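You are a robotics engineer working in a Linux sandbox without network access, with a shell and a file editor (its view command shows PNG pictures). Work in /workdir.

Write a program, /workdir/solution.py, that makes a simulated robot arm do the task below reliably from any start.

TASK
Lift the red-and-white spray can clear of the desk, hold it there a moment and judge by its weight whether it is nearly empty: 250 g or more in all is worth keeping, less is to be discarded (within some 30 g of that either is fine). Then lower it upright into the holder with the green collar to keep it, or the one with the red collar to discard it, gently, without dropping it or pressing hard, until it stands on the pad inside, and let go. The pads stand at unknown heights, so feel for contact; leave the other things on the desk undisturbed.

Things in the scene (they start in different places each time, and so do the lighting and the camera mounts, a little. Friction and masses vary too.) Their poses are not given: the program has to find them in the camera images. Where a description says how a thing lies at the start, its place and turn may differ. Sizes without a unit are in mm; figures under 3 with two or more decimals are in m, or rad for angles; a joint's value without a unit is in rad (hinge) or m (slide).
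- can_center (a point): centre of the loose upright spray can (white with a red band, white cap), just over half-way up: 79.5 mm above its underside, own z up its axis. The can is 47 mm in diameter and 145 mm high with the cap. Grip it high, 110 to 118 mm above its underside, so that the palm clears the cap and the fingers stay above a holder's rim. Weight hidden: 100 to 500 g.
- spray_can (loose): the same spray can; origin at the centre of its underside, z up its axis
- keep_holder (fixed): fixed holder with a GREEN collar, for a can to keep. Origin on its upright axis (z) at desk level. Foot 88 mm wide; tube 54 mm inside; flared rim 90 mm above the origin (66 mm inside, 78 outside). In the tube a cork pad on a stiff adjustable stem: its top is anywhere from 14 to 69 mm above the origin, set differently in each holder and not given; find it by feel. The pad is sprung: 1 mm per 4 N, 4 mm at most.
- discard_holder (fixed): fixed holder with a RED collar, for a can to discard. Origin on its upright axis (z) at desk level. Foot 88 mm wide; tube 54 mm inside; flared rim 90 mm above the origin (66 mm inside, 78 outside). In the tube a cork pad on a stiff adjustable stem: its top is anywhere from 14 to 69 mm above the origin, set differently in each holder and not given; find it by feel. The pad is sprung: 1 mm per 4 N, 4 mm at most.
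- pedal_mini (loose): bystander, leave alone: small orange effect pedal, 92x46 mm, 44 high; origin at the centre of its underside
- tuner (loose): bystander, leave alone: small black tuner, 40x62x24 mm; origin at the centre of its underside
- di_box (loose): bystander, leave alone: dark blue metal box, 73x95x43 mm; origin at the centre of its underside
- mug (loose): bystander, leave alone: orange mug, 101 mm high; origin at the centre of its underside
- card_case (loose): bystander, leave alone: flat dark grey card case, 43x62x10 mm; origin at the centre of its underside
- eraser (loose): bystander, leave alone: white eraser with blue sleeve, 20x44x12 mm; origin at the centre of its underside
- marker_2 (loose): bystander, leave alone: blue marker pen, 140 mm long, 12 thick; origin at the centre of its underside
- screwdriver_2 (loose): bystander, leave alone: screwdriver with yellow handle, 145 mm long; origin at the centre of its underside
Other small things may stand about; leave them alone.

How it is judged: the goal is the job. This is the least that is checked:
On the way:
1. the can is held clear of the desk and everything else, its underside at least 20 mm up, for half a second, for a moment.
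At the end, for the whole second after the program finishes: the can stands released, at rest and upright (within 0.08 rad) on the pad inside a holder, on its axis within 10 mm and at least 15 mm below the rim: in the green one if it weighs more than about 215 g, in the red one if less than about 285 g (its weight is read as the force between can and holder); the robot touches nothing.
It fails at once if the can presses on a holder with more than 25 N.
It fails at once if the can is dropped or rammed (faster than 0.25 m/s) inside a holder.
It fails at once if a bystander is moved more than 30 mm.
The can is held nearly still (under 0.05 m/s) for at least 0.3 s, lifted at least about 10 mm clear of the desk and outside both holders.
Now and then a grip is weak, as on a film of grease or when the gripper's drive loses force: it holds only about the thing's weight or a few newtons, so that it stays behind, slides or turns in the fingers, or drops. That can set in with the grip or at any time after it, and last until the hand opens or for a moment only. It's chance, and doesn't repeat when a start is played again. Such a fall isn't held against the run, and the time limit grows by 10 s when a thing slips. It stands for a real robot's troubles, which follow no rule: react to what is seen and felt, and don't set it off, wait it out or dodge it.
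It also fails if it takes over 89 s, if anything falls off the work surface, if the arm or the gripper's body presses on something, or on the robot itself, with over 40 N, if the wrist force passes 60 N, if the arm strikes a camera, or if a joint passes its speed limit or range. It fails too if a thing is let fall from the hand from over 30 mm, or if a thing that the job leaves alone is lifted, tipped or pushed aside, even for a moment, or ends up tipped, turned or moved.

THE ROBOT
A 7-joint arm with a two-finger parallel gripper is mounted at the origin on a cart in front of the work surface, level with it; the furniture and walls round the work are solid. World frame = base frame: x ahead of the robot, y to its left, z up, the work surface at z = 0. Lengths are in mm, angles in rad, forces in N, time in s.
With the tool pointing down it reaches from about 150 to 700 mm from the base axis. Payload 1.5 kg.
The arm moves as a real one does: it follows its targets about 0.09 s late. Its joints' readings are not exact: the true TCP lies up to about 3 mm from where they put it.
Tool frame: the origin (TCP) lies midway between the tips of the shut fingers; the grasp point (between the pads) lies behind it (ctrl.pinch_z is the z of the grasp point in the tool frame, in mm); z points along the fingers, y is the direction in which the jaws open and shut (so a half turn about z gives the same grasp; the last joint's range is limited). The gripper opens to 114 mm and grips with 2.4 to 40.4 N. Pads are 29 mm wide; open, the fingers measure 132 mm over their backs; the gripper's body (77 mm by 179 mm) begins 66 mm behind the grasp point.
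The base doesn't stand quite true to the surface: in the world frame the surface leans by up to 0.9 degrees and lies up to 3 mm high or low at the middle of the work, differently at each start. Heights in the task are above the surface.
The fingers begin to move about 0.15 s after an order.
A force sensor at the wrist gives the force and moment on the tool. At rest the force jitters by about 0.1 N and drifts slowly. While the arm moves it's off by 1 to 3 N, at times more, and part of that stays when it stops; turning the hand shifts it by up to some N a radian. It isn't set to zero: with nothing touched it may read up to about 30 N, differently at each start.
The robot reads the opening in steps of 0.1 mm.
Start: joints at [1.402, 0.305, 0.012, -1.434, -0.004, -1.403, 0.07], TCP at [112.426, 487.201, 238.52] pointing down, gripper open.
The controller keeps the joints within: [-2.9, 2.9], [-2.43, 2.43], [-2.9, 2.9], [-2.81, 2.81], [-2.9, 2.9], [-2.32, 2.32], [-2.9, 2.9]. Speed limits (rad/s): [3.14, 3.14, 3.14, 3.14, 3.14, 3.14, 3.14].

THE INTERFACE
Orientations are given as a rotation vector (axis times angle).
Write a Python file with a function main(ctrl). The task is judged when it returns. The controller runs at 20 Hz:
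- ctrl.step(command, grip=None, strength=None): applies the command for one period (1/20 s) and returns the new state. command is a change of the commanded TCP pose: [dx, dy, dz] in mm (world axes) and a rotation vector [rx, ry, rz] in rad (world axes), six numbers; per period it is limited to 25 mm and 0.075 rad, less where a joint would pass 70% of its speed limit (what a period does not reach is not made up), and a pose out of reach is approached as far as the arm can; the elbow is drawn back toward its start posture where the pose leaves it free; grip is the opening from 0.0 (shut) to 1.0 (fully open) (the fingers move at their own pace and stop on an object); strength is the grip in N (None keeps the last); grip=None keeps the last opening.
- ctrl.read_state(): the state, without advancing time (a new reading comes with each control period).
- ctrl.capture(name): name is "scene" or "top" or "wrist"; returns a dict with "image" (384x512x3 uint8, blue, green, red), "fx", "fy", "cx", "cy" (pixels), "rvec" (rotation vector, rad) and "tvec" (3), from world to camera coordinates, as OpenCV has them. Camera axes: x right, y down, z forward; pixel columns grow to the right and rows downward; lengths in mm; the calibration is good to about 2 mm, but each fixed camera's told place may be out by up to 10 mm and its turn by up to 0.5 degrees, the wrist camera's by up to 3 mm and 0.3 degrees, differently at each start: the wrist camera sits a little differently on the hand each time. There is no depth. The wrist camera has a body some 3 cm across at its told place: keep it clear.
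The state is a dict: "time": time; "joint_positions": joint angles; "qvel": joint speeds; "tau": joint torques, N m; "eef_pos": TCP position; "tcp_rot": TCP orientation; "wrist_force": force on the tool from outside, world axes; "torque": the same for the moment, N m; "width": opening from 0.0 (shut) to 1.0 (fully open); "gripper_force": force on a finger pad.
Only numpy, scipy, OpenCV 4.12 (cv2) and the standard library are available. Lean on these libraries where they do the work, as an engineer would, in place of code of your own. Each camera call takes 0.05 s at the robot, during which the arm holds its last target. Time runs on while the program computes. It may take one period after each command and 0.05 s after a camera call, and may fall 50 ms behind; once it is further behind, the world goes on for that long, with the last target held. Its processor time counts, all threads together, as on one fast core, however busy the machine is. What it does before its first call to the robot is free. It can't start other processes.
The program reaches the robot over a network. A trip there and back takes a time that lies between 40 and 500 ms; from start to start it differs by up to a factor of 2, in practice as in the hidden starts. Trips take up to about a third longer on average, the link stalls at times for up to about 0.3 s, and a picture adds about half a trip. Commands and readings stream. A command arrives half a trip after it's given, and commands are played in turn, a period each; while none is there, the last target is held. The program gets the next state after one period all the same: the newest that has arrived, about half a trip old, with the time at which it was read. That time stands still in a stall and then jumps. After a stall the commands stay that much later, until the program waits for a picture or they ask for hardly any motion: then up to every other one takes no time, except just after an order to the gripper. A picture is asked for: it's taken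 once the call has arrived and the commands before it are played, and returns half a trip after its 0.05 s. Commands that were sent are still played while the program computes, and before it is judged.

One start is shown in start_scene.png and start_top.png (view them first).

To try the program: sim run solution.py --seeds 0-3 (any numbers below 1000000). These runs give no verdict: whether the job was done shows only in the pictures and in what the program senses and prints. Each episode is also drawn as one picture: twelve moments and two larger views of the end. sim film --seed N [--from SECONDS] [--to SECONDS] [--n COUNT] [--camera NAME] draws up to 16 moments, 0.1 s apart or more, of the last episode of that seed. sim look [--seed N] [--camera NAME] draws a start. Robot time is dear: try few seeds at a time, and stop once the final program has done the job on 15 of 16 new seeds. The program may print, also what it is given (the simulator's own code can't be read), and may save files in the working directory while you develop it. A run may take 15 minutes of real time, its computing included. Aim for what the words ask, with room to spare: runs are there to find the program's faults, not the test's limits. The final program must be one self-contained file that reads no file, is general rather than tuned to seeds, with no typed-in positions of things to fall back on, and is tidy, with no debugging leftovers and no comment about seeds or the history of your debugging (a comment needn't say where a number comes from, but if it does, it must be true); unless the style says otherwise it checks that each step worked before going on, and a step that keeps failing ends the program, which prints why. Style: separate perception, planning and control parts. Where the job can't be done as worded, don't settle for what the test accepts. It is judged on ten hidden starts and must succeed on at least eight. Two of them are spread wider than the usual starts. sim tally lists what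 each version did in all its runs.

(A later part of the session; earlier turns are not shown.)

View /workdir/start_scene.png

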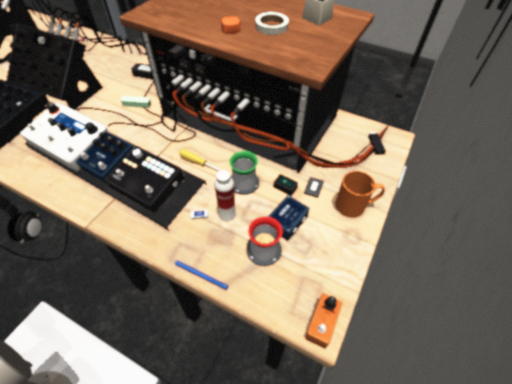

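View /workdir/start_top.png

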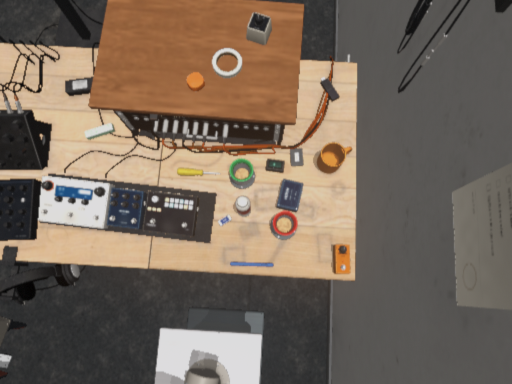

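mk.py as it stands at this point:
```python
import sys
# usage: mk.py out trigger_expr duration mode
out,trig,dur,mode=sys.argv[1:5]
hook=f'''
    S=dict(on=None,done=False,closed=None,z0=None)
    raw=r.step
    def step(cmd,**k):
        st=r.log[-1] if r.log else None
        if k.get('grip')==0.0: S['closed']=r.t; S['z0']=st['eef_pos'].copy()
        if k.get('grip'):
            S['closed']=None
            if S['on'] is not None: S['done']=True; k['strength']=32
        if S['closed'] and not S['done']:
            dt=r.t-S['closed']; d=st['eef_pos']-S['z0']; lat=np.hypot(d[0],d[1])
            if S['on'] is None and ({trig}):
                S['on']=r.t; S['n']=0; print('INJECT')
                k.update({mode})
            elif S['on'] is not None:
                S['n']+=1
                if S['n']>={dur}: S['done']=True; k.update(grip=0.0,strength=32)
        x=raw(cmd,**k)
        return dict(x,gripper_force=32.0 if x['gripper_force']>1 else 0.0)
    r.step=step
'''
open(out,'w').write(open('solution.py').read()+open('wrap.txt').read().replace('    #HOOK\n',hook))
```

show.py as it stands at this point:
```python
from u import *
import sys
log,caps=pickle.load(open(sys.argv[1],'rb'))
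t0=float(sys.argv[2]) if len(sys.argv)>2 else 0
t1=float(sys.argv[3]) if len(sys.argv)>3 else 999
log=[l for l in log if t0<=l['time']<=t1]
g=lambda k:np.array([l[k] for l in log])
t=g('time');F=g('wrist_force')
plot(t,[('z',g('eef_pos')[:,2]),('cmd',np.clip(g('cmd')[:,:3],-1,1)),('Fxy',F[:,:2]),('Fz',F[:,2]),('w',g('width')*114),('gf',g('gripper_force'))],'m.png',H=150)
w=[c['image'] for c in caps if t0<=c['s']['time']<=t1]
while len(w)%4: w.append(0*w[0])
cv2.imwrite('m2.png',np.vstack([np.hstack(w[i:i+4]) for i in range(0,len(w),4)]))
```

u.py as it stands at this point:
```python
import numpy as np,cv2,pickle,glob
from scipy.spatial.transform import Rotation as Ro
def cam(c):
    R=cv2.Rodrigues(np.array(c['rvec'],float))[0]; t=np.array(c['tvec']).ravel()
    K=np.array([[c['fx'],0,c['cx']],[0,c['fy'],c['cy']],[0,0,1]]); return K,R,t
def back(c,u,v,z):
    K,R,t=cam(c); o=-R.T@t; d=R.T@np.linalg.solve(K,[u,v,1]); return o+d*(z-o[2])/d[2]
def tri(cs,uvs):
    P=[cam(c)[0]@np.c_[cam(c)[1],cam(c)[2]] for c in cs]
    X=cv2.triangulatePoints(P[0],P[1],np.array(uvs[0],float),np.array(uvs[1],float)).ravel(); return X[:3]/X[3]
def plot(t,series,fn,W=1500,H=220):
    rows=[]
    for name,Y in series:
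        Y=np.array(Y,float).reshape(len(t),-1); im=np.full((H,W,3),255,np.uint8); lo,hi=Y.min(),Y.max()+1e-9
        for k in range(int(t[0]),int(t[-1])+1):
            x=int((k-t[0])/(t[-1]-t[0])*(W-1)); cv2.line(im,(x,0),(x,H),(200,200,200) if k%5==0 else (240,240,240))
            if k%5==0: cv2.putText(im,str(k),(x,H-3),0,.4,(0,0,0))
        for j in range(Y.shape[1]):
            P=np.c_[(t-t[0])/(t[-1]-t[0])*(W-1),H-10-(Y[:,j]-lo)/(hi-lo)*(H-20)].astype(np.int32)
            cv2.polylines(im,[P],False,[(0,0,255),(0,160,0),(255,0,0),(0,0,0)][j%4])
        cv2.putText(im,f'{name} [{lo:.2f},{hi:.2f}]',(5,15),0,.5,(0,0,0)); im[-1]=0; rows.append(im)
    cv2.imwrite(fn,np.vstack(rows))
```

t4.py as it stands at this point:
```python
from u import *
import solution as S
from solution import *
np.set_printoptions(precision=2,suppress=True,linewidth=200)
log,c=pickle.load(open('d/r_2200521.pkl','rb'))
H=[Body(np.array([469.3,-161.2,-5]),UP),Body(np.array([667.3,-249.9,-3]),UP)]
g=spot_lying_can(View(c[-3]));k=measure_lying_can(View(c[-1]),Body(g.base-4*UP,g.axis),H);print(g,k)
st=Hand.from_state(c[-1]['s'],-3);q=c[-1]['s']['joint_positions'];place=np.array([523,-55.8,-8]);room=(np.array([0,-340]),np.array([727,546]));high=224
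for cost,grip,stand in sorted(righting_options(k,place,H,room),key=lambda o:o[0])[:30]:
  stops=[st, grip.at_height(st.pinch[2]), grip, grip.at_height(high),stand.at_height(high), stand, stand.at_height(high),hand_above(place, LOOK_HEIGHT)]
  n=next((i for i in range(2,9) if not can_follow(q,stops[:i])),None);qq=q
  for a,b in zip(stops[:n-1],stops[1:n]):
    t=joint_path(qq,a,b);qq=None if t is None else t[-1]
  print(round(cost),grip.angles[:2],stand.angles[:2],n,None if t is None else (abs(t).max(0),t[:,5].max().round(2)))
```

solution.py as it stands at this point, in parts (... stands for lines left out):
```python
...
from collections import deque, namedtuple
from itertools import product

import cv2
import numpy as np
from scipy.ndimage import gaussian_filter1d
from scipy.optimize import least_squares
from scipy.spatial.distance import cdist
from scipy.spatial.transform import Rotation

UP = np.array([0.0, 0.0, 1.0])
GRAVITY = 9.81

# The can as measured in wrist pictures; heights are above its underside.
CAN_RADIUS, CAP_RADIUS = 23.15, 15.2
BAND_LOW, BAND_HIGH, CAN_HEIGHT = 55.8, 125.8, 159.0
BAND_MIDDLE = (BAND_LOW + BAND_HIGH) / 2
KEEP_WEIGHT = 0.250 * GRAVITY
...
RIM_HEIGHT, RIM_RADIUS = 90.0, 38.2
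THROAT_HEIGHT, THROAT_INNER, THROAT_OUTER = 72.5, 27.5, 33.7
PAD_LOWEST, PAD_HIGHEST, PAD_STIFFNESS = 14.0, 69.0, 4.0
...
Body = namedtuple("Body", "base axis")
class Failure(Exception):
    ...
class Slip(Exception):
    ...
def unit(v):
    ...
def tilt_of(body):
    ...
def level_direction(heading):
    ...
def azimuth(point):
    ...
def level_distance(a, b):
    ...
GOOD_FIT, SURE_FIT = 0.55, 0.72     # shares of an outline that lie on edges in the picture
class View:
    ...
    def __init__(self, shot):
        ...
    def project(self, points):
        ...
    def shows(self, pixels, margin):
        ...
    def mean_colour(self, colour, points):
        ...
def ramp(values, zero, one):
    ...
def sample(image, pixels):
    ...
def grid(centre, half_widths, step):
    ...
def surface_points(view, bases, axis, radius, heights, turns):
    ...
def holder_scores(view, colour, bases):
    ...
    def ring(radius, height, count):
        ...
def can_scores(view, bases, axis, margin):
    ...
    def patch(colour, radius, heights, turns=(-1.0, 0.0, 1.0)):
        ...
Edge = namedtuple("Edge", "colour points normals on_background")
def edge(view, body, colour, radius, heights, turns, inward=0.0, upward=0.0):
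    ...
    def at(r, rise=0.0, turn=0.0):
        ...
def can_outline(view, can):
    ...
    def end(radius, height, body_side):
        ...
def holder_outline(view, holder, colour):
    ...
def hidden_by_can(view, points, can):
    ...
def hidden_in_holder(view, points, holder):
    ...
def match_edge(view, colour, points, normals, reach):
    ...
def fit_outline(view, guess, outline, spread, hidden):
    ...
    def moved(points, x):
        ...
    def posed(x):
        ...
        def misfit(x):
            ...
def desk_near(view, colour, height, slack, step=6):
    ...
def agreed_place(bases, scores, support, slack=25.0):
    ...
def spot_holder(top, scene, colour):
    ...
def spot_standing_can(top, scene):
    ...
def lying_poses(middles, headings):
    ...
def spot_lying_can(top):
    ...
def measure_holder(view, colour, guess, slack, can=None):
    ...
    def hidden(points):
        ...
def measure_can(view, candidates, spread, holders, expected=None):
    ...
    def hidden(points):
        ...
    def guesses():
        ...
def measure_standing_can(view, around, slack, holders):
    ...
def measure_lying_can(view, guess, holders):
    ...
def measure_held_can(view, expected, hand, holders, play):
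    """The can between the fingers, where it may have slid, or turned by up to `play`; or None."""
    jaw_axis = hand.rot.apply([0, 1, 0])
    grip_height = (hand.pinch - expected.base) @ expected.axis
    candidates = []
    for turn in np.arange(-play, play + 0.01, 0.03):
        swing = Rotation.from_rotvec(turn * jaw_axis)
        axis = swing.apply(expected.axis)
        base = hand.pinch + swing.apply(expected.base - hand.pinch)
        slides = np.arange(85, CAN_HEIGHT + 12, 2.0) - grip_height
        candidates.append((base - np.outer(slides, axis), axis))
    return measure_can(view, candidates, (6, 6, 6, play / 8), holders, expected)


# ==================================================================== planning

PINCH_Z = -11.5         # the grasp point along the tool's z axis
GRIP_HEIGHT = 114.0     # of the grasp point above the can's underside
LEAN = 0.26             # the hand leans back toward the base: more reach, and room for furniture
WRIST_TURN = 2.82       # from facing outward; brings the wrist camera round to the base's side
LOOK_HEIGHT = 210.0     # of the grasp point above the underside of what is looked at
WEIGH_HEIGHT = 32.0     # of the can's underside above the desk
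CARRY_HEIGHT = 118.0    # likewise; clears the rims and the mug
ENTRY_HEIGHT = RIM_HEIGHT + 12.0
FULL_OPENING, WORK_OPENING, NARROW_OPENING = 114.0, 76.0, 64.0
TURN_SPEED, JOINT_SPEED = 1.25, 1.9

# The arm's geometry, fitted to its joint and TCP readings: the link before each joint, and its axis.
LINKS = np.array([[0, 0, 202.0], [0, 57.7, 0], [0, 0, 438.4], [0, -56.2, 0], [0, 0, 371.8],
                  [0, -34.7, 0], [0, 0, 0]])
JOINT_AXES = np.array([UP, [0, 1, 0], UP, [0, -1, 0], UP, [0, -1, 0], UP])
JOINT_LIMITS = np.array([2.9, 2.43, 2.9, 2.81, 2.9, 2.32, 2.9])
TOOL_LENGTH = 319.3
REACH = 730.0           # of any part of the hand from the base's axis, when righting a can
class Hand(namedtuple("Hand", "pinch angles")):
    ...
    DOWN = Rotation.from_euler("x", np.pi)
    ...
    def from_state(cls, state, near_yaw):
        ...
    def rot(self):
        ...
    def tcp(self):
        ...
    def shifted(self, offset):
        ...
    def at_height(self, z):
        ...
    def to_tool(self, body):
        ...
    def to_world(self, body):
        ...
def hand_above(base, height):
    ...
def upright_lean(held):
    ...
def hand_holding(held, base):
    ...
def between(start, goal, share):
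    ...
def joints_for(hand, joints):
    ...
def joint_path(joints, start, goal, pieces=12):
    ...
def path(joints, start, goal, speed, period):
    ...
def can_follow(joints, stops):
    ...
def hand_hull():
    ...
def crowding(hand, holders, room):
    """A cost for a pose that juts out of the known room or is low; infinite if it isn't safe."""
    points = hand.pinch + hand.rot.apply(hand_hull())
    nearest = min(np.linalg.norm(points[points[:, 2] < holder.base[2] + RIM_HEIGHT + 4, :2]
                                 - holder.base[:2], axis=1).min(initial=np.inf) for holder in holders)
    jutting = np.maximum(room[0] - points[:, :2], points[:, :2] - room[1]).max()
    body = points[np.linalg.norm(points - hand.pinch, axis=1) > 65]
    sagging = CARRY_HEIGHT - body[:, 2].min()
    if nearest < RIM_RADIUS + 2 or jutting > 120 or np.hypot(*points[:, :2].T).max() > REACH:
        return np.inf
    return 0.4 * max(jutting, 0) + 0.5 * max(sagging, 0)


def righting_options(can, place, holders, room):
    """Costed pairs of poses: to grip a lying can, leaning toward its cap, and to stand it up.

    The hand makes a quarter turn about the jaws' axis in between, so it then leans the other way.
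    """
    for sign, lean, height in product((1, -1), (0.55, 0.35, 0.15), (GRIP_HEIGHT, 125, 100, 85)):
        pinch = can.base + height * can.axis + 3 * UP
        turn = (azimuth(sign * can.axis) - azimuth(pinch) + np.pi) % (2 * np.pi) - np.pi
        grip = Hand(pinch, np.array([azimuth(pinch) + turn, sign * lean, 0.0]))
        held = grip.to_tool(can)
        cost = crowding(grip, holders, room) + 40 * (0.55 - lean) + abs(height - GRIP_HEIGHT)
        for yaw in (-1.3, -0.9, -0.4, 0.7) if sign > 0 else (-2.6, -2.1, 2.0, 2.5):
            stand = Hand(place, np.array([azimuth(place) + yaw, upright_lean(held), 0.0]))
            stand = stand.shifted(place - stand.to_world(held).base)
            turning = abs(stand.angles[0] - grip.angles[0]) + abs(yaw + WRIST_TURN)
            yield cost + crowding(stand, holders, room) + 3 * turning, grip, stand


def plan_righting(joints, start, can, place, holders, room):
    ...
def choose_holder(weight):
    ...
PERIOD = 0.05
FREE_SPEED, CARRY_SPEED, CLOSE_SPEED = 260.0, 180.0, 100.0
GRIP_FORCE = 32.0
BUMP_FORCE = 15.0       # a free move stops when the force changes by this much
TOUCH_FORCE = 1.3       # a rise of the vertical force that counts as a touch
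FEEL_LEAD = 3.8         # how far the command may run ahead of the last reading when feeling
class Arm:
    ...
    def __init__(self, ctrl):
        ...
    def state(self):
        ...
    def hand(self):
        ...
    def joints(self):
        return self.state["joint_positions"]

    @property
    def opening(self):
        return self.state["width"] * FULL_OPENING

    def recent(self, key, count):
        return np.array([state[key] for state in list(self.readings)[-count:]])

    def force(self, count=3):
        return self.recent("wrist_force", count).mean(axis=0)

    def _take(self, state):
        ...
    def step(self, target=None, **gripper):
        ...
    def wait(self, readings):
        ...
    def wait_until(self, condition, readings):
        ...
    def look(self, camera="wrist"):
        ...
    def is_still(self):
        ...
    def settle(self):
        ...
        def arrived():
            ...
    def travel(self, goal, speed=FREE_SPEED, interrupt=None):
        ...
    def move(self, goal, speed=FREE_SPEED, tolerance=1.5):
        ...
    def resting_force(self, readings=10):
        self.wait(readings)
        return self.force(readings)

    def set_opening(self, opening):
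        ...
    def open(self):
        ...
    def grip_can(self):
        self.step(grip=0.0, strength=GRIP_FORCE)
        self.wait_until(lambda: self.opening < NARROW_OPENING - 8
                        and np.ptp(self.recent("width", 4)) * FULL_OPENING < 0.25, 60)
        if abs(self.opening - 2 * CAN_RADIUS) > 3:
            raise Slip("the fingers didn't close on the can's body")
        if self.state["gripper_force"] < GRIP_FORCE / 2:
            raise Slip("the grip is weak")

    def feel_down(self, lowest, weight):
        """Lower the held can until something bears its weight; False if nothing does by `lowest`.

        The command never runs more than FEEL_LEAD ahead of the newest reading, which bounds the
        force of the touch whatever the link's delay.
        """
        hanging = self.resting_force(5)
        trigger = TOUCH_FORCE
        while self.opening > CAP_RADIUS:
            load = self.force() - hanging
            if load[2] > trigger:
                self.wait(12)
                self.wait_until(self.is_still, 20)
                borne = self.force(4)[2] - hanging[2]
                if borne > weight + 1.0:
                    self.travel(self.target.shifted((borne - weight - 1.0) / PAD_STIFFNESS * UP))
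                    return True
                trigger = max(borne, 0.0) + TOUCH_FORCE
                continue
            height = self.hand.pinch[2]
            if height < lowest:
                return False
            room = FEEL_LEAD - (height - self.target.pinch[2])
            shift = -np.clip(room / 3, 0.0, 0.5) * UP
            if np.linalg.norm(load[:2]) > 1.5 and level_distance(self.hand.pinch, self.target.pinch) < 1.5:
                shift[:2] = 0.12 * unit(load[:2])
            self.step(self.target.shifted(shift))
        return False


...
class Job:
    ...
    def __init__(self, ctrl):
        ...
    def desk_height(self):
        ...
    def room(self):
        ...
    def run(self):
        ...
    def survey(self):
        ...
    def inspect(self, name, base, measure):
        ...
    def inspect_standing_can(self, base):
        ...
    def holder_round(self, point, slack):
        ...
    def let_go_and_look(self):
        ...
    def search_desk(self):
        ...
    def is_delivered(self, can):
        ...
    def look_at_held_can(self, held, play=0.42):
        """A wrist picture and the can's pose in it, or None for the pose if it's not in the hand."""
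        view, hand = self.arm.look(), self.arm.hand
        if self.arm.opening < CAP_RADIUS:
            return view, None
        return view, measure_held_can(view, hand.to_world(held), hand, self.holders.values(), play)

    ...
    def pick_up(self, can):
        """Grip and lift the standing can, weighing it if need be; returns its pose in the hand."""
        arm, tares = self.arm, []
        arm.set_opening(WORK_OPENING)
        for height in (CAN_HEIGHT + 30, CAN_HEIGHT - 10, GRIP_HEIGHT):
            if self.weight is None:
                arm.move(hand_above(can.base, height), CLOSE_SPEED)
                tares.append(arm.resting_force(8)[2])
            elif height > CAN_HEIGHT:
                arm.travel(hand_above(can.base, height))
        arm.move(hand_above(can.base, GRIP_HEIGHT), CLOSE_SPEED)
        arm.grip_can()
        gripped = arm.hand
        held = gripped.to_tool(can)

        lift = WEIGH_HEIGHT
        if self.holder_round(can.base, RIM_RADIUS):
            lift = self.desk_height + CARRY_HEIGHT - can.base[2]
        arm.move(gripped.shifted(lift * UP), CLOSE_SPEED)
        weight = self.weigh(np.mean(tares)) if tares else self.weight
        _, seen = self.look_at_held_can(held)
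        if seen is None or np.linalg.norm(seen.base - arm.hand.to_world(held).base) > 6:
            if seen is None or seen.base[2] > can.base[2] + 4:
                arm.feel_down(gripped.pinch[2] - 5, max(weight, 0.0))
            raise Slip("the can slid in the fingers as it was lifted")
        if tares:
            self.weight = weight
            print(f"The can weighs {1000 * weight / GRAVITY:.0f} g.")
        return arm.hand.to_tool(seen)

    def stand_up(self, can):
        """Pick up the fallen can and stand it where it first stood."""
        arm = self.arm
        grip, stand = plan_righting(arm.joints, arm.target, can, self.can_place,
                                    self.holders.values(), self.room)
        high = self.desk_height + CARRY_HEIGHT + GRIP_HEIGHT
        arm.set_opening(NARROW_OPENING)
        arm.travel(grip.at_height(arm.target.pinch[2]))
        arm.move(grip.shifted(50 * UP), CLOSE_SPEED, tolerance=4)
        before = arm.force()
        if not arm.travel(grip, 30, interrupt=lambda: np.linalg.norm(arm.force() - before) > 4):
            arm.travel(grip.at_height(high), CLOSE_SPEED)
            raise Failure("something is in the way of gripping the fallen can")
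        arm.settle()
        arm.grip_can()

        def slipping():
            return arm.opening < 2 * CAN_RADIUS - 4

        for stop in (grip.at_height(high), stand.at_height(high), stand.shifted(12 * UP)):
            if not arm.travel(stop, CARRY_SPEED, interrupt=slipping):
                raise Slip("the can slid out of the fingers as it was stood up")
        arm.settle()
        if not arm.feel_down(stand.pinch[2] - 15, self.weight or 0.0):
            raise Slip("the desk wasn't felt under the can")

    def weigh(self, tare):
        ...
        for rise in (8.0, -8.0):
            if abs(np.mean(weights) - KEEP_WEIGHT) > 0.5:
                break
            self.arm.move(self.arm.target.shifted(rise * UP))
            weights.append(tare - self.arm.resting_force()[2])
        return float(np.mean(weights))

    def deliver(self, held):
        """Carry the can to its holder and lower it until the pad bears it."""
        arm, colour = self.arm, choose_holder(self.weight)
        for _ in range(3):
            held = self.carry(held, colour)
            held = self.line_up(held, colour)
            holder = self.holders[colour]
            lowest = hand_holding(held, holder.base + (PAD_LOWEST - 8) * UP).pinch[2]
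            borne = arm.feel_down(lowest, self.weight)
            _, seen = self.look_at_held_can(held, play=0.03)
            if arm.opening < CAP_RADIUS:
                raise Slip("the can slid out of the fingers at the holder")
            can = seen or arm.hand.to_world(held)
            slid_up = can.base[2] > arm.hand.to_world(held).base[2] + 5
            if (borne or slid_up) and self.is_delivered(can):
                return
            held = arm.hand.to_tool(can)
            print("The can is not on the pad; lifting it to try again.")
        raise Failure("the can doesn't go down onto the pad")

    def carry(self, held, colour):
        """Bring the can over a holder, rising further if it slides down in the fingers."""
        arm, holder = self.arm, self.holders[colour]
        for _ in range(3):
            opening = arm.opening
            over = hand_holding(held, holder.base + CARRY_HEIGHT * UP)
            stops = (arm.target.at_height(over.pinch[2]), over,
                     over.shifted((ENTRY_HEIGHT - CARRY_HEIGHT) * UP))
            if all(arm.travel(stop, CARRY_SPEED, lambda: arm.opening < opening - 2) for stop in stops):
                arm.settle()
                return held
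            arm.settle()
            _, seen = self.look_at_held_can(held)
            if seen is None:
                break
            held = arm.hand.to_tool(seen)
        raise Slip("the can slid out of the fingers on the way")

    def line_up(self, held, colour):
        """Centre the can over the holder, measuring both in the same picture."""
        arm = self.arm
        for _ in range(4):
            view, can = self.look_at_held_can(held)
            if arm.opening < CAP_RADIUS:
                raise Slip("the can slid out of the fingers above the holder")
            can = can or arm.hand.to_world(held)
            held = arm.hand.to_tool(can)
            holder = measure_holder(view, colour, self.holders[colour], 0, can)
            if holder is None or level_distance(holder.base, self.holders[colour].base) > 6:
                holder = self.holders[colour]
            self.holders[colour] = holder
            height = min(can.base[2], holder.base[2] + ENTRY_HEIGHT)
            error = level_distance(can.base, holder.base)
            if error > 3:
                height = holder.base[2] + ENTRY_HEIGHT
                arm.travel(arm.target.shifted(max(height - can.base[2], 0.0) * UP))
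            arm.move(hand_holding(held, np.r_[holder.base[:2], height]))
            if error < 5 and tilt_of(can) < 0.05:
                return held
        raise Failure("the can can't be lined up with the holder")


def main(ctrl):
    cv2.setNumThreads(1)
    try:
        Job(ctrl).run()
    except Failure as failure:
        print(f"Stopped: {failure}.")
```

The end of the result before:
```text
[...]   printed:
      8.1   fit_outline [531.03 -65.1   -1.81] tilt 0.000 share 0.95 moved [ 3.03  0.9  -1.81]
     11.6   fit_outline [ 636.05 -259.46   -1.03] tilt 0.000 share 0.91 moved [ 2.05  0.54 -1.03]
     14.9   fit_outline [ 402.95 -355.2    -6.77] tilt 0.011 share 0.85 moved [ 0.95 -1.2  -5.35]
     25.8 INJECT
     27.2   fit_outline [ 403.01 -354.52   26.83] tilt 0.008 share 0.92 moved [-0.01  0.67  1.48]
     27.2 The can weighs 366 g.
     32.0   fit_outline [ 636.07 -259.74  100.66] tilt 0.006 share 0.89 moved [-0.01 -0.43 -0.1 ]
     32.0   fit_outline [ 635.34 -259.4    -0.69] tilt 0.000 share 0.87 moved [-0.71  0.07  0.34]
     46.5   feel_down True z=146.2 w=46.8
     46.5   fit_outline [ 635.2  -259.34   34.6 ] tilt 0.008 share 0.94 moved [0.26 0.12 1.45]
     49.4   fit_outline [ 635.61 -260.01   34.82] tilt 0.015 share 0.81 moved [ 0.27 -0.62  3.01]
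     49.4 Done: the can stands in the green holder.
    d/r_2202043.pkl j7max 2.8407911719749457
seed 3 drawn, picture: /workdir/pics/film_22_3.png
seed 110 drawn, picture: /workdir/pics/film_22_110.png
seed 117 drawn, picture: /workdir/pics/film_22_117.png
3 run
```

```bash
cd /workdir; python3 mk.py devC.py "lat>8 and d[2]>60" 5 "grip=0.44"; sim run devC.py --seeds 117,110,126 | grep -v resting
```

```text
seed 117: ran (65.17 s, 0.12 s of it while the program computed)
  peaks (forces smoothed over 0.04 s; joint_speed as a share of its limit): {'wrist_N': 5.86, 'joint_speed': 0.26}
  printed:
      7.7   fit_outline [605.64 -77.76  -4.42] tilt 0.000 share 0.88 moved [ 3.64  0.24 -4.42]
     10.5   fit_outline [ 474.02 -208.23   -5.71] tilt 0.000 share 0.90 moved [ 4.02 -0.23 -5.71]
     13.5   fit_outline [ 501.35 -371.62   -9.95] tilt 0.010 share 0.85 moved [ 0.35  0.38 -4.88]
     26.5   fit_outline [ 503.47 -372.68   21.91] tilt 0.014 share 0.89 moved [ 2.39 -0.72 -0.29]
     26.5 The can weighs 467 g.
     28.7 INJECT
     30.6 Slip: the can slid out of the fingers on the way.
     40.6   fit_outline [ 540.93 -262.77   -8.64] tilt 0.011 share 0.86 moved [ 0.93  1.23 -3.57]
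     46.3   fit_outline [ 539.35 -262.56   25.4 ] tilt 0.009 share 0.90 moved [-1.3   0.59  2.12]
     50.7   fit_outline [606.05 -77.88  97.04] tilt 0.007 share 0.90 moved [ 0.42 -0.16 -0.38]
     50.7   fit_outline [605.68 -77.78  -4.23] tilt 0.000 share 0.83 moved [ 0.04 -0.02  0.19]
     60.4   feel_down True z=148.1 w=46.4
     60.4   fit_outline [605.46 -77.71  38.12] tilt 0.009 share 0.92 moved [-1.13 -0.06  0.98]
     63.3   fit_outline [605.98 -78.05  38.28] tilt 0.010 share 0.83 moved [-2.7  -0.27  4.01]
     63.3 Done: the can stands in the green holder.
    d/r_2203410.pkl j7max 2.8407683209048624
seed 110: ran (58.74 s, 0.17 s of it while the program computed)
  peaks (forces smoothed over 0.04 s; joint_speed as a share of its limit): {'wrist_N': 4.36, 'joint_speed': 0.27}
  printed:
      8.1   fit_outline [531.03 -65.1   -1.81] tilt 0.000 share 0.95 moved [ 3.03  0.9  -1.81]
     11.6   fit_outline [ 636.05 -259.46   -1.03] tilt 0.000 share 0.91 moved [ 2.05  0.54 -1.03]
     14.9   fit_outline [ 402.95 -355.2    -6.77] tilt 0.011 share 0.85 moved [ 0.95 -1.2  -5.35]
     27.2   fit_outline [ 396.94 -350.33   15.84] tilt 0.093 share 0.33 moved [-5.97  4.71 -9.5 ]
     27.2   fit_outline [ 402.69 -353.89   -5.78] tilt 0.010 share 0.87 moved [-12.91   6.35   3.23]
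     27.2 Slip: the can slid in the fingers as it was lifted.
     30.0   fit_outline [ 402.66 -354.57   -7.4 ] tilt 0.011 share 0.80 moved [-0.14  0.87 -5.98]
     39.8   fit_outline [ 402.51 -353.81   26.89] tilt 0.008 share 0.92 moved [-0.05  0.79  2.13]
     39.8 The can weighs 360 g.
     42.3 INJECT
     44.7 Slip: the can slid out of the fingers on the way.
     56.6   fit_outline [ 529.29 -230.98   17.53] tilt 1.506 share 0.82 moved [-4.32  2.21 -4.2 ]
     56.6 Stopped: the arm has no safe way to stand the fallen can up.
    d/r_2203363.pkl j7max 2.8583451221037244
seed 126: ran (83.39 s, 0.21 s of it while the program computed)
  peaks (forces smoothed over 0.04 s; joint_speed as a share of its limit): {'wrist_N': 5.69, 'joint_speed': 0.42}
  printed:
      7.9   fit_outline [637.26 -41.    -4.15] tilt 0.000 share 0.92 moved [ 1.26  1.   -4.15]
     12.2   fit_outline [ 581.48 -360.87   -0.55] tilt 0.000 share 0.92 moved [ 1.48  1.13 -0.55]
     16.0   fit_outline [ 473.55 -154.7    -5.47] tilt 0.012 share 0.85 moved [-0.45 -1.7  -3.12]
     31.0   fit_outline [ 471.34 -154.77   21.94] tilt 0.015 share 0.84 moved [-2.19 -0.08 -4.39]
     31.0 The can weighs 211 g.
     33.7 INJECT
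     35.9 Slip: the can slid out of the fingers on the way.
     47.8   fit_outline [ 534.24 -279.24   -3.99] tilt 0.012 share 0.86 moved [ 0.24 -0.24 -1.64]
     55.0   fit_outline [ 533.53 -279.9    30.16] tilt 0.005 share 0.90 moved [-0.63 -0.71  2.1 ]
     59.1   fit_outline [ 575.41 -359.34   96.85] tilt 0.057 share 0.18 moved [-6.32  1.11 -4.53]
     59.1   fit_outline [ 535.52 -353.97   70.21] tilt 0.320 share 0.37 moved [-11.17  -1.78   3.39]
     59.1   fit_outline [ 536.35 -354.39   69.78] tilt 0.315 share 0.37 moved [-6.09 -3.22  1.8 ]
     59.1   fit_outline [ 516.45 -340.6    82.19] tilt 0.456 share 0.88 moved [-14.13   7.75   8.07]
     59.1   fit_outline [ 581.48 -360.87   -0.55] tilt 0.000 share 0.00 moved [0. 0. 0.]
     63.2   fit_outline [ 587.7  -362.63  100.51] tilt 0.047 share 0.89 moved [ 6.22 -1.76 -0.94]
     63.2   fit_outline [ 582.74 -361.72    0.01] tilt 0.000 share 0.96 moved [ 1.26 -0.85  0.56]
     65.6   fit_outline [ 583.4  -362.13  102.29] tilt 0.027 share 0.90 moved [0.14 0.   0.14]
     65.6   fit_outline [ 582.29 -361.48    0.29] tilt 0.000 share 0.96 moved [-0.45  0.24  0.28]
     76.5   feel_down True z=203.9 w=46.3
     76.5   fit_outline [ 582.01 -361.43   55.78] tilt 0.026 share 0.84 moved [-1.59  0.39  0.73]
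     81.1   fit_outline [ 582.44 -360.87   53.58] tilt 0.009 share 0.70 moved [-2.85  0.61 -0.21]
     81.1 Done: the can stands in the red holder.
    d/r_2204152.pkl j7max 2.8472123374484695
seed 110 drawn, picture: /workdir/pics/film_25_110.png
seed 117 drawn, picture: /workdir/pics/film_25_117.png
seed 126 drawn, picture: /workdir/pics/film_25_126.png
3 run
```

```bash
cd /workdir; python3 show.py d/r_2203363.pkl 22; cp m.png a.png; cp m2.png a2.png; python3 show.py d/r_2204152.pkl 22
```

View /workdir/a.png

View /workdir/a2.png

View /workdir/m.png

View /workdir/m2.png

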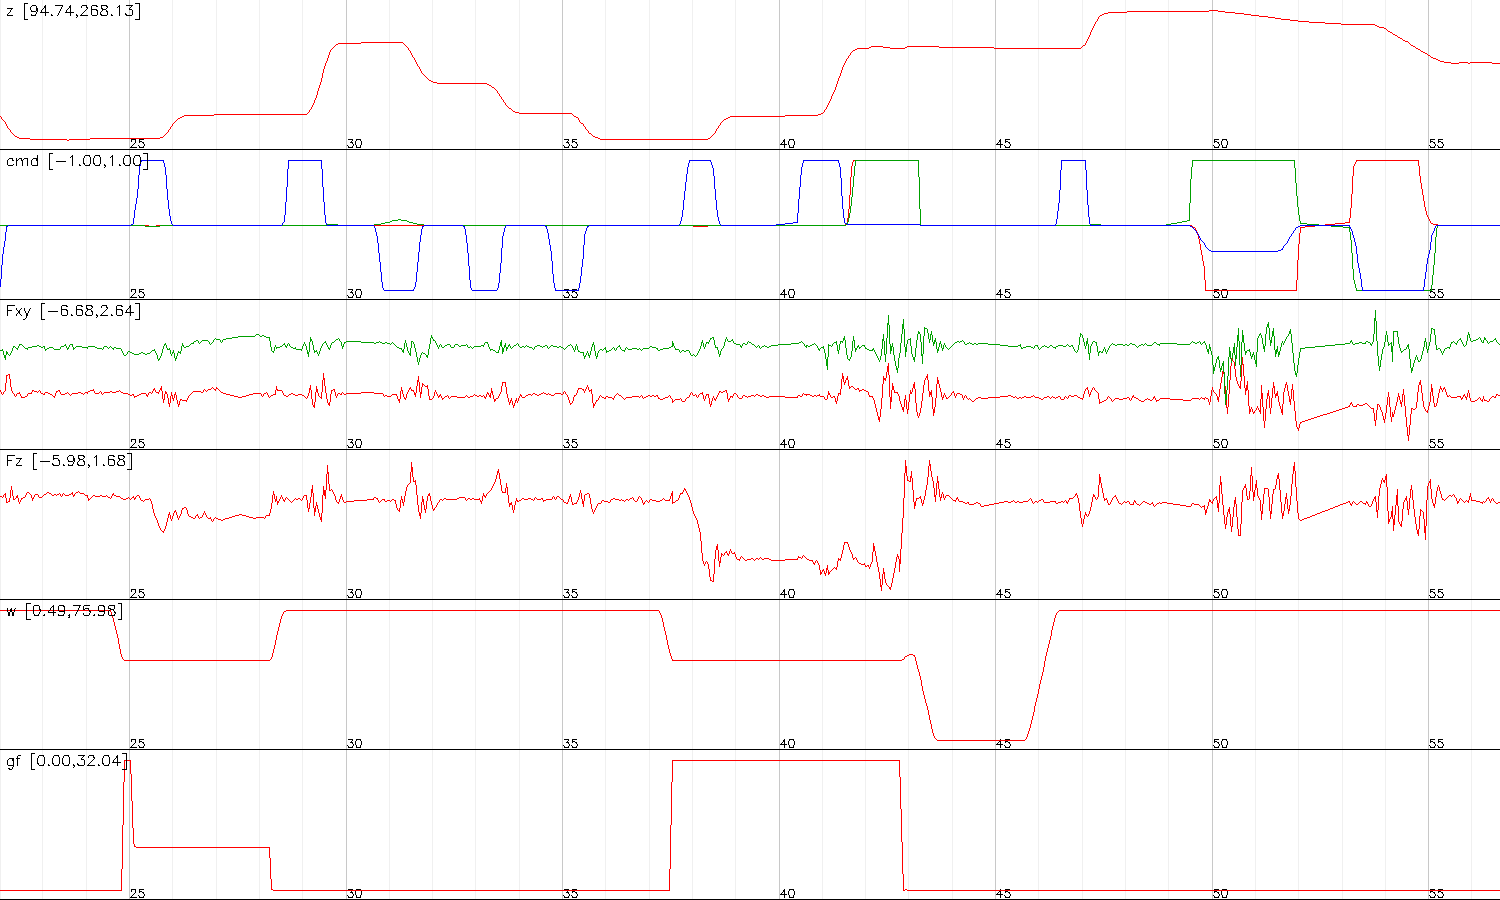

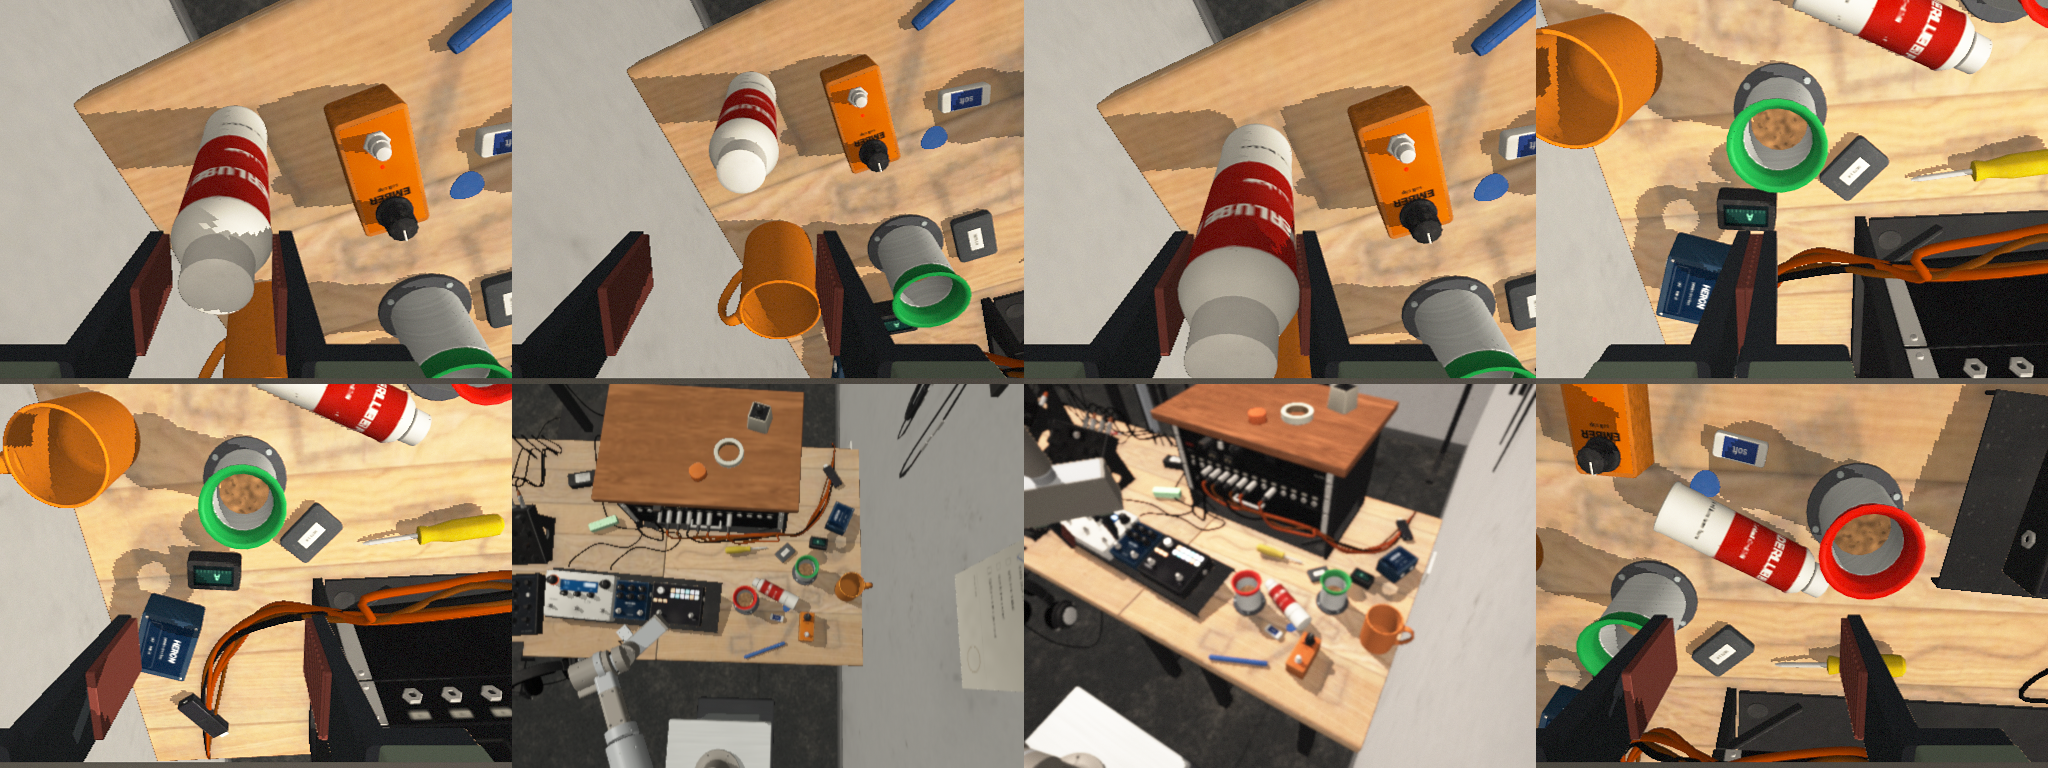

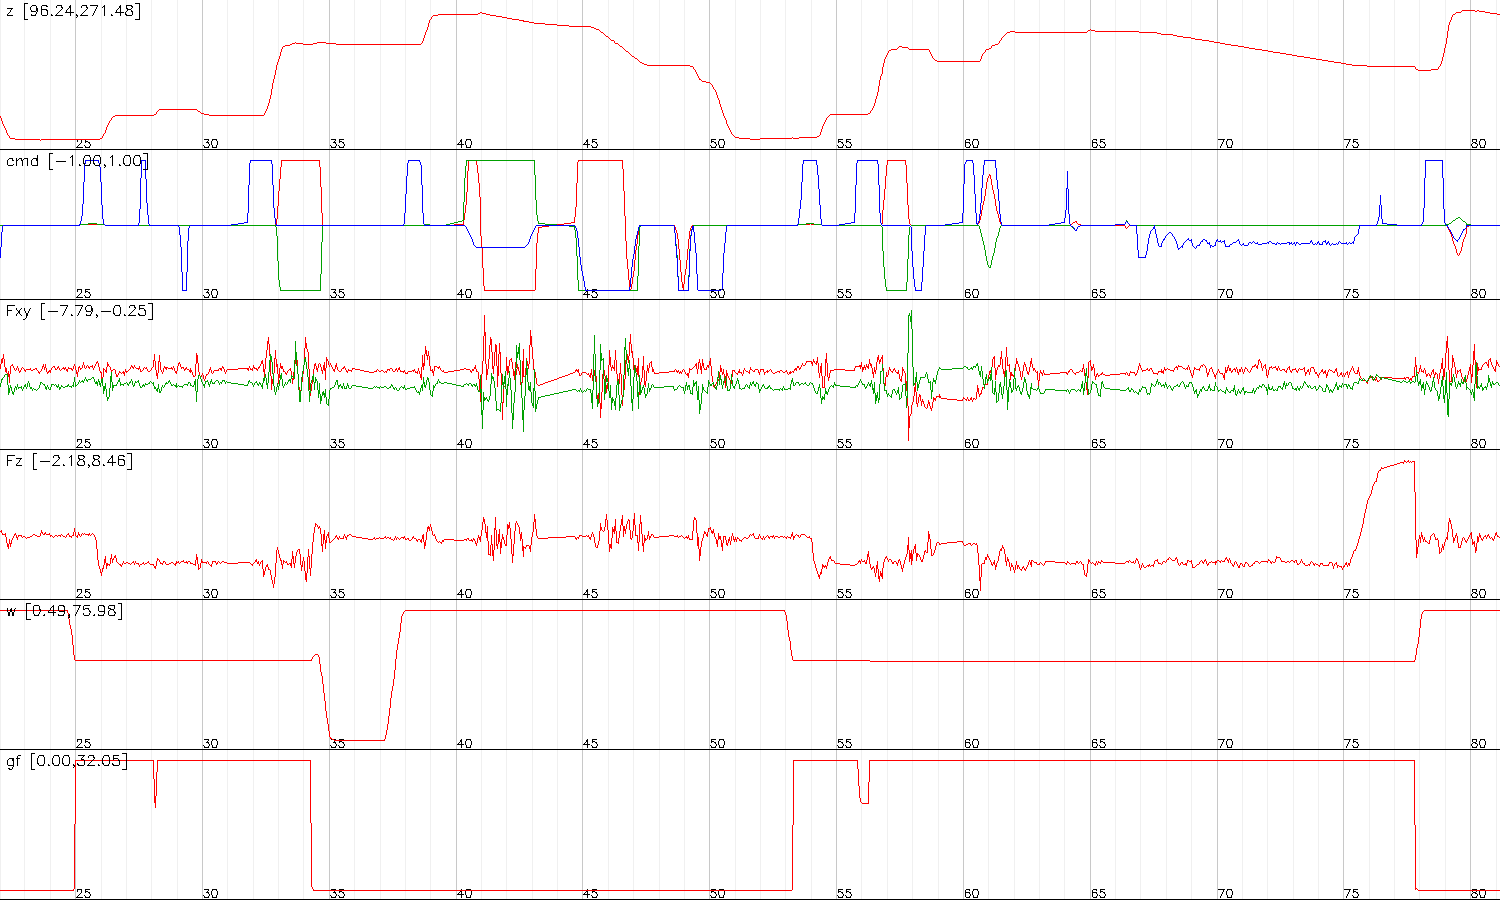

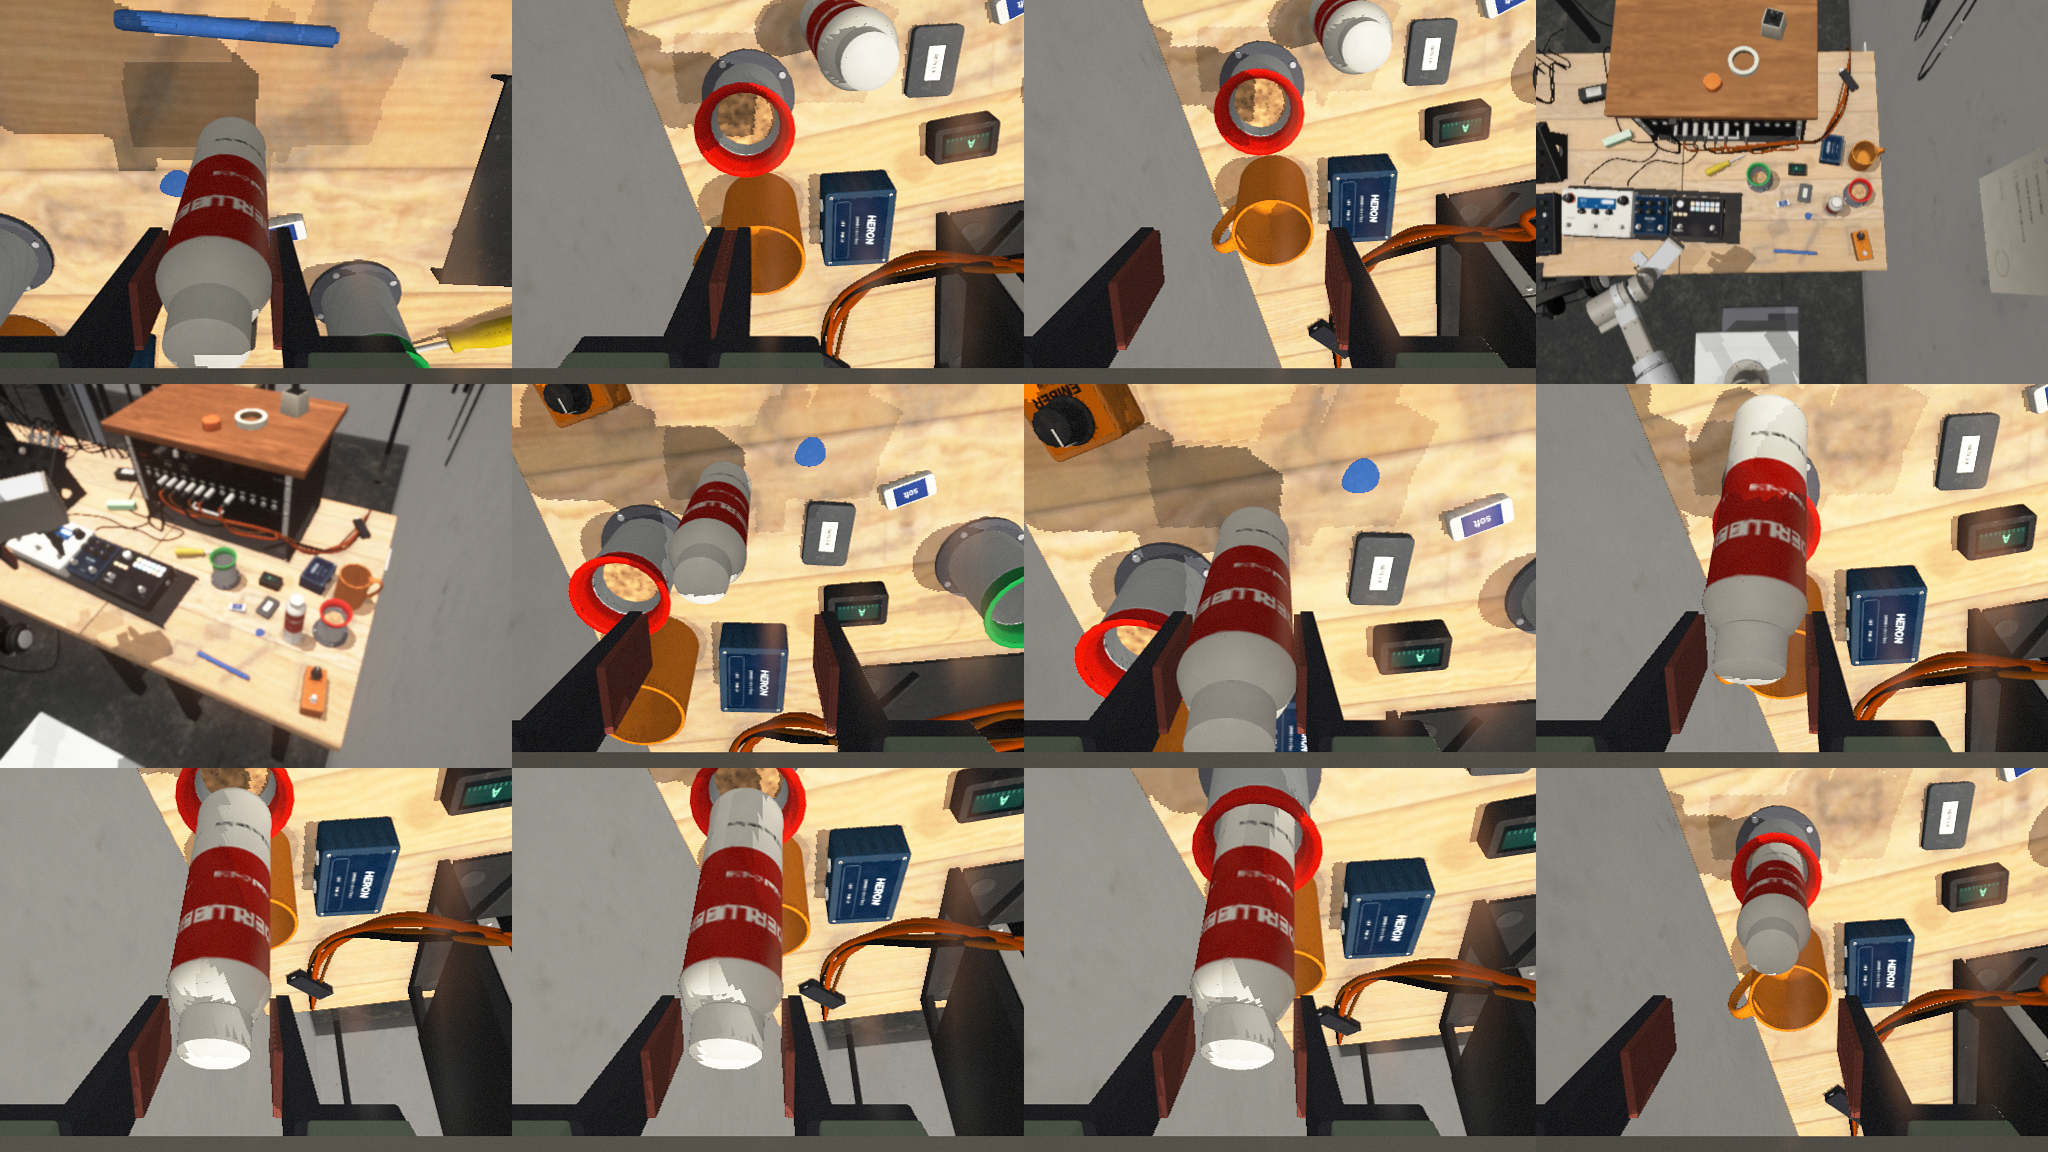

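```bash
cd /workdir; python3 - <<'E'
s=open('solution.py').read()
def sub(a,b):
    global s
    assert a in s,a
    s=s.replace(a,b)
def rep(a,b,new):
    global s
    i=s.index(a);j=s.index(b,i);s=s[:i]+new+s[j:]
sub("WRIST_TURN = 2.82","WRIST_TURN = 2.79")
sub("CARRY_HEIGHT = 118.0    # likewise; clears the rims and the mug","CARRY_HEIGHT = 125.0    # likewise; clears the rims and the mug even if the can slides a little")
rep("    nearest = min(","    jutting =",'''    grazing = False
    for holder in holders:
        off_axis, height = np.hypot(*(points - holder.base)[:, :2].T), points[:, 2] - holder.base[2]
        radius = np.where(height > THROAT_HEIGHT - 10, RIM_RADIUS, THROAT_OUTER)
        grazing |= np.any((off_axis < radius + 2) & (height < RIM_HEIGHT + 2))
''')
sub("if nearest < RIM_RADIUS + 2 or","if grazing or")
sub("(0.55, 0.35, 0.15)","(0.55, 0.35, 0.15, 0.0)")
sub("height * can.axis + 3 * UP","height * can.axis + 6 * UP")
sub('''    def recent(self''','''    @property
    def is_empty(self):
        return self.opening < CAP_RADIUS

    @property
    def grips_weakly(self):
        return self.state["gripper_force"] < 0.8 * GRIP_FORCE

    def recent(self''')
sub('''        if self.state["gripper_force"] < GRIP_FORCE / 2:''','''        if self.grips_weakly:''')
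sub("while self.opening > CAP_RADIUS:","while not self.is_empty:")
sub("arm.opening < CAP_RADIUS","arm.is_empty")
sub('''        self.wait(readings)
        return self.force(readings)''','''        self.wait(readings)
        return trim_mean(self.recent("wrist_force", readings), 0.2)''')
sub("from scipy.spatial.transform import Rotation\n","from scipy.spatial.transform import Rotation\nfrom scipy.stats import trim_mean\n")
rep("        gripped = arm.hand\n","    def stand_up",'''        held = arm.hand.to_tool(can)
        if tares:
            arm.move(arm.target.shifted(WEIGH_HEIGHT * UP), CLOSE_SPEED)
            weight = self.weigh(np.mean(tares))
            held = self.check_grip(held, can, weight)
            self.weight = weight
            print(f"The can weighs {1000 * weight / GRAVITY:.0f} g.")
        rise = self.desk_height + CARRY_HEIGHT - arm.target.to_world(held).base[2]
        arm.move(arm.target.shifted(rise * UP), CARRY_SPEED)
        return self.check_grip(held, can, self.weight)

    def check_grip(self, held, origin, weight):
        """The lifted can's pose in the hand. If the grip gives way, the can is put back."""
        arm = self.arm
        _, seen = self.look_at_held_can(held)
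        if seen and not arm.grips_weakly:
            if np.linalg.norm(seen.base - arm.hand.to_world(held).base) < 6:
                return arm.hand.to_tool(seen)
        if not arm.is_empty and (seen is None or seen.base[2] > origin.base[2] + 4):
            # Down to here the can stays clear however far it has slid.
            arm.travel(arm.target.at_height(min(arm.target.pinch[2], origin.base[2] + CAN_HEIGHT + 3)))
            arm.settle()
            arm.feel_down(origin.base[2] + GRIP_HEIGHT - 5, max(weight, 0.0))
        raise Slip("the grip gave way as the can was lifted")

''')
rep("        def slipping():","        arm.settle()\n        if not arm.feel_down",'''        for stop in (grip.at_height(high), stand.at_height(high), stand.shifted(20 * UP)):
            if not arm.travel(stop, CARRY_SPEED, interrupt=lambda: arm.is_empty):
                raise Slip("the can slid out of the fingers as it was stood up")
''')
rep("    def deliver","def main",'''    def deliver(self, held):
        """Carry the can to its holder and lower it until the pad bears it."""
        arm, colour = self.arm, choose_holder(self.weight)
        for _ in range(3):
            held = self.line_up(held, colour)
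            lowest = hand_holding(held, self.holders[colour].base + (PAD_LOWEST - 8) * UP)
            borne = arm.feel_down(lowest.pinch[2], self.weight)
            if arm.is_empty:
                raise Slip("the can slid out of the fingers at the holder")
            expected = arm.hand.to_world(held)
            can = self.look_at_held_can(held, play=0.03)[1] or expected
            pushed_up = can.base[2] > expected.base[2] + 5      # the pad, through a weak grip
            if (borne or pushed_up) and self.is_delivered(can):
                return
            held = arm.hand.to_tool(can)
            print("The can is not on the pad; lifting it to try again.")
        raise Failure("the can doesn't go down onto the pad")

    def carry(self, held, colour):
        """Bring the can upright over a holder, at carrying height."""
        arm, base = self.arm, self.holders[colour].base + CARRY_HEIGHT * UP
        rise = base[2] - arm.target.to_world(held).base[2]
        stops = [arm.target.shifted(rise * UP)] if rise > 8 else []
        for stop in stops + [hand_holding(held, base)]:
            if not arm.travel(stop, CARRY_SPEED, interrupt=lambda: arm.is_empty):
                raise Slip("the can slid out of the fingers on the way")
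        arm.settle()

    def line_up(self, held, colour):
        """Centre the can just above the holder's rim, measuring both in the same picture."""
        arm = self.arm
        for _ in range(4):
            self.carry(held, colour)
            view, can = self.look_at_held_can(held)
            if arm.is_empty:
                raise Slip("the can slid out of the fingers above the holder")
            if can is None:
                continue
            held = arm.hand.to_tool(can)
            holder = measure_holder(view, colour, self.holders[colour], 0, can)
            if holder and level_distance(holder.base, self.holders[colour].base) < 6:
                self.holders[colour] = holder
            entry = self.holders[colour].base + ENTRY_HEIGHT * UP
            if level_distance(can.base, entry) < 4 and tilt_of(can) < 0.05:
                entry[2] = min(entry[2], can.base[2])
                arm.move(hand_holding(held, entry), CLOSE_SPEED)
                return held
        raise Failure("the can can't be lined up with the holder")


''')
sub("for turn in np.arange(-play, play + 0.01, 0.03)","for turn in np.arange(-play, play + 0.01, 0.03)")
sub("play=0.42","play=0.6")
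sub('''        if self.arm.is_empty:
            return view, None
''','''        if self.arm.is_empty:
            return view, None
''')
open('solution.py','w').write(s)
E
cat > t4.py <<'E'
from u import *
import solution as S
from solution import *
np.set_printoptions(precision=2,suppress=True,linewidth=200)
log,c=pickle.load(open('d/r_2203363.pkl','rb'))
H=[Body(np.array([531,-65.1,-1.8]),UP),Body(np.array([636,-259.5,-1]),UP)]
g=spot_lying_can(View(c[-3]));k=measure_lying_can(View(c[-1]),Body(g.base-1*UP,g.axis),H);print(g,k)
st=Hand.from_state(c[-1]['s'],-3);q=c[-1]['s']['joint_positions'];place=np.array([403,-355,-7]);room=(np.array([0,-445]),np.array([696,546]));high=230;print(q)
for cost,grip,stand in sorted(righting_options(k,place,H,room),key=lambda o:o[0])[:14]:
  stops=[st, grip.at_height(st.pinch[2]), grip, grip.at_height(high),stand.at_height(high), stand, stand.at_height(high),hand_above(place, LOOK_HEIGHT)]
  n=next((i for i in range(2,9) if not can_follow(q,stops[:i])),None);qq=q;t=None
  if n:
   for a,b in zip(stops[:n-1],stops[1:n]):
    t=joint_path(qq,a,b);qq=None if t is None else t[-1]
  print(cost,grip.pinch,grip.angles[:2],stand.angles[:2],n,None if t is None else (abs(t).max(0),t[:,5].max().round(2)))
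E
python3 t4.py
```

```text
Body(base=array([590.52, -70.86,  23.15]), axis=array([-0.49, -0.87,  0.  ])) Body(base=array([ 529.35, -230.99,   17.41]), axis=array([0.42, 0.91, 0.07]))
[-0.17  0.27 -0.1  -1.62  0.13 -1.01  2.77]
97.58639089040912 [ 571.19 -140.4    29.94] [1.14 0.  ] [-1.62 -1.51] 5 (array([2.26, 1.79, 1.66, 2.46, 0.69, 1.48, 1.07]), np.float64(0.22))
97.58639089040912 [ 571.19 -140.4    29.94] [1.14 0.  ] [-1.12 -1.51] 5 (array([1.18, 0.48, 0.76, 2.62, 3.97, 1.51, 3.43]), np.float64(-0.31))
97.58639089040912 [ 571.19 -140.4    29.94] [1.14 0.  ] [-0.02 -1.51] 6 (array([1.84, 0.9 , 0.63, 2.22, 1.71, 1.12, 3.07]), np.float64(-1.08))
113.28465718127222 [ 571.19 -140.4    29.94] [-2. -0.] [-3.32  1.51] None None
120.5761633856111 [ 564.92 -153.99   28.96] [1.14 0.  ] [-1.62 -1.51] 5 (array([2.25, 1.79, 1.67, 2.47, 0.67, 1.47, 1.1 ]), np.float64(0.23))
120.5761633856111 [ 564.92 -153.99   28.96] [1.14 0.  ] [-1.12 -1.51] 5 (array([1.2 , 0.48, 0.75, 2.62, 3.97, 1.51, 3.44]), np.float64(-0.32))
120.57616338561111 [ 564.92 -153.99   28.96] [1.14 0.  ] [-0.02 -1.51] 6 (array([1.84, 0.94, 0.63, 2.22, 1.71, 1.12, 3.1 ]), np.float64(-1.08))
135.9725651485302 [ 571.19 -140.4    29.94] [-2. -0.] [1.78 1.51] 5 (array([0.61, 0.96, 0.58, 2.42, 1.94, 2.39, 1.87]), np.float64(-1.45))
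136.0410144731552 [ 571.19 -140.4    29.94] [-2. -0.] [-2.82  1.51] None None
136.27442967647423 [ 564.92 -153.99   28.96] [-2. -0.] [-3.32  1.51] None None
158.9623376437322 [ 564.92 -153.99   28.96] [-2. -0.] [1.78 1.51] 5 (array([0.62, 0.96, 0.57, 2.42, 1.94, 2.38, 1.84]), np.float64(-1.45))
159.0307869683572 [ 564.92 -153.99   28.96] [-2. -0.] [-2.82  1.51] None None
inf [ 577.05 -127.72   30.86] [1.14 0.55] [-2.02 -0.96] None None
inf [ 577.05 -127.72   30.86] [1.14 0.55] [-1.62 -0.96] None None
```

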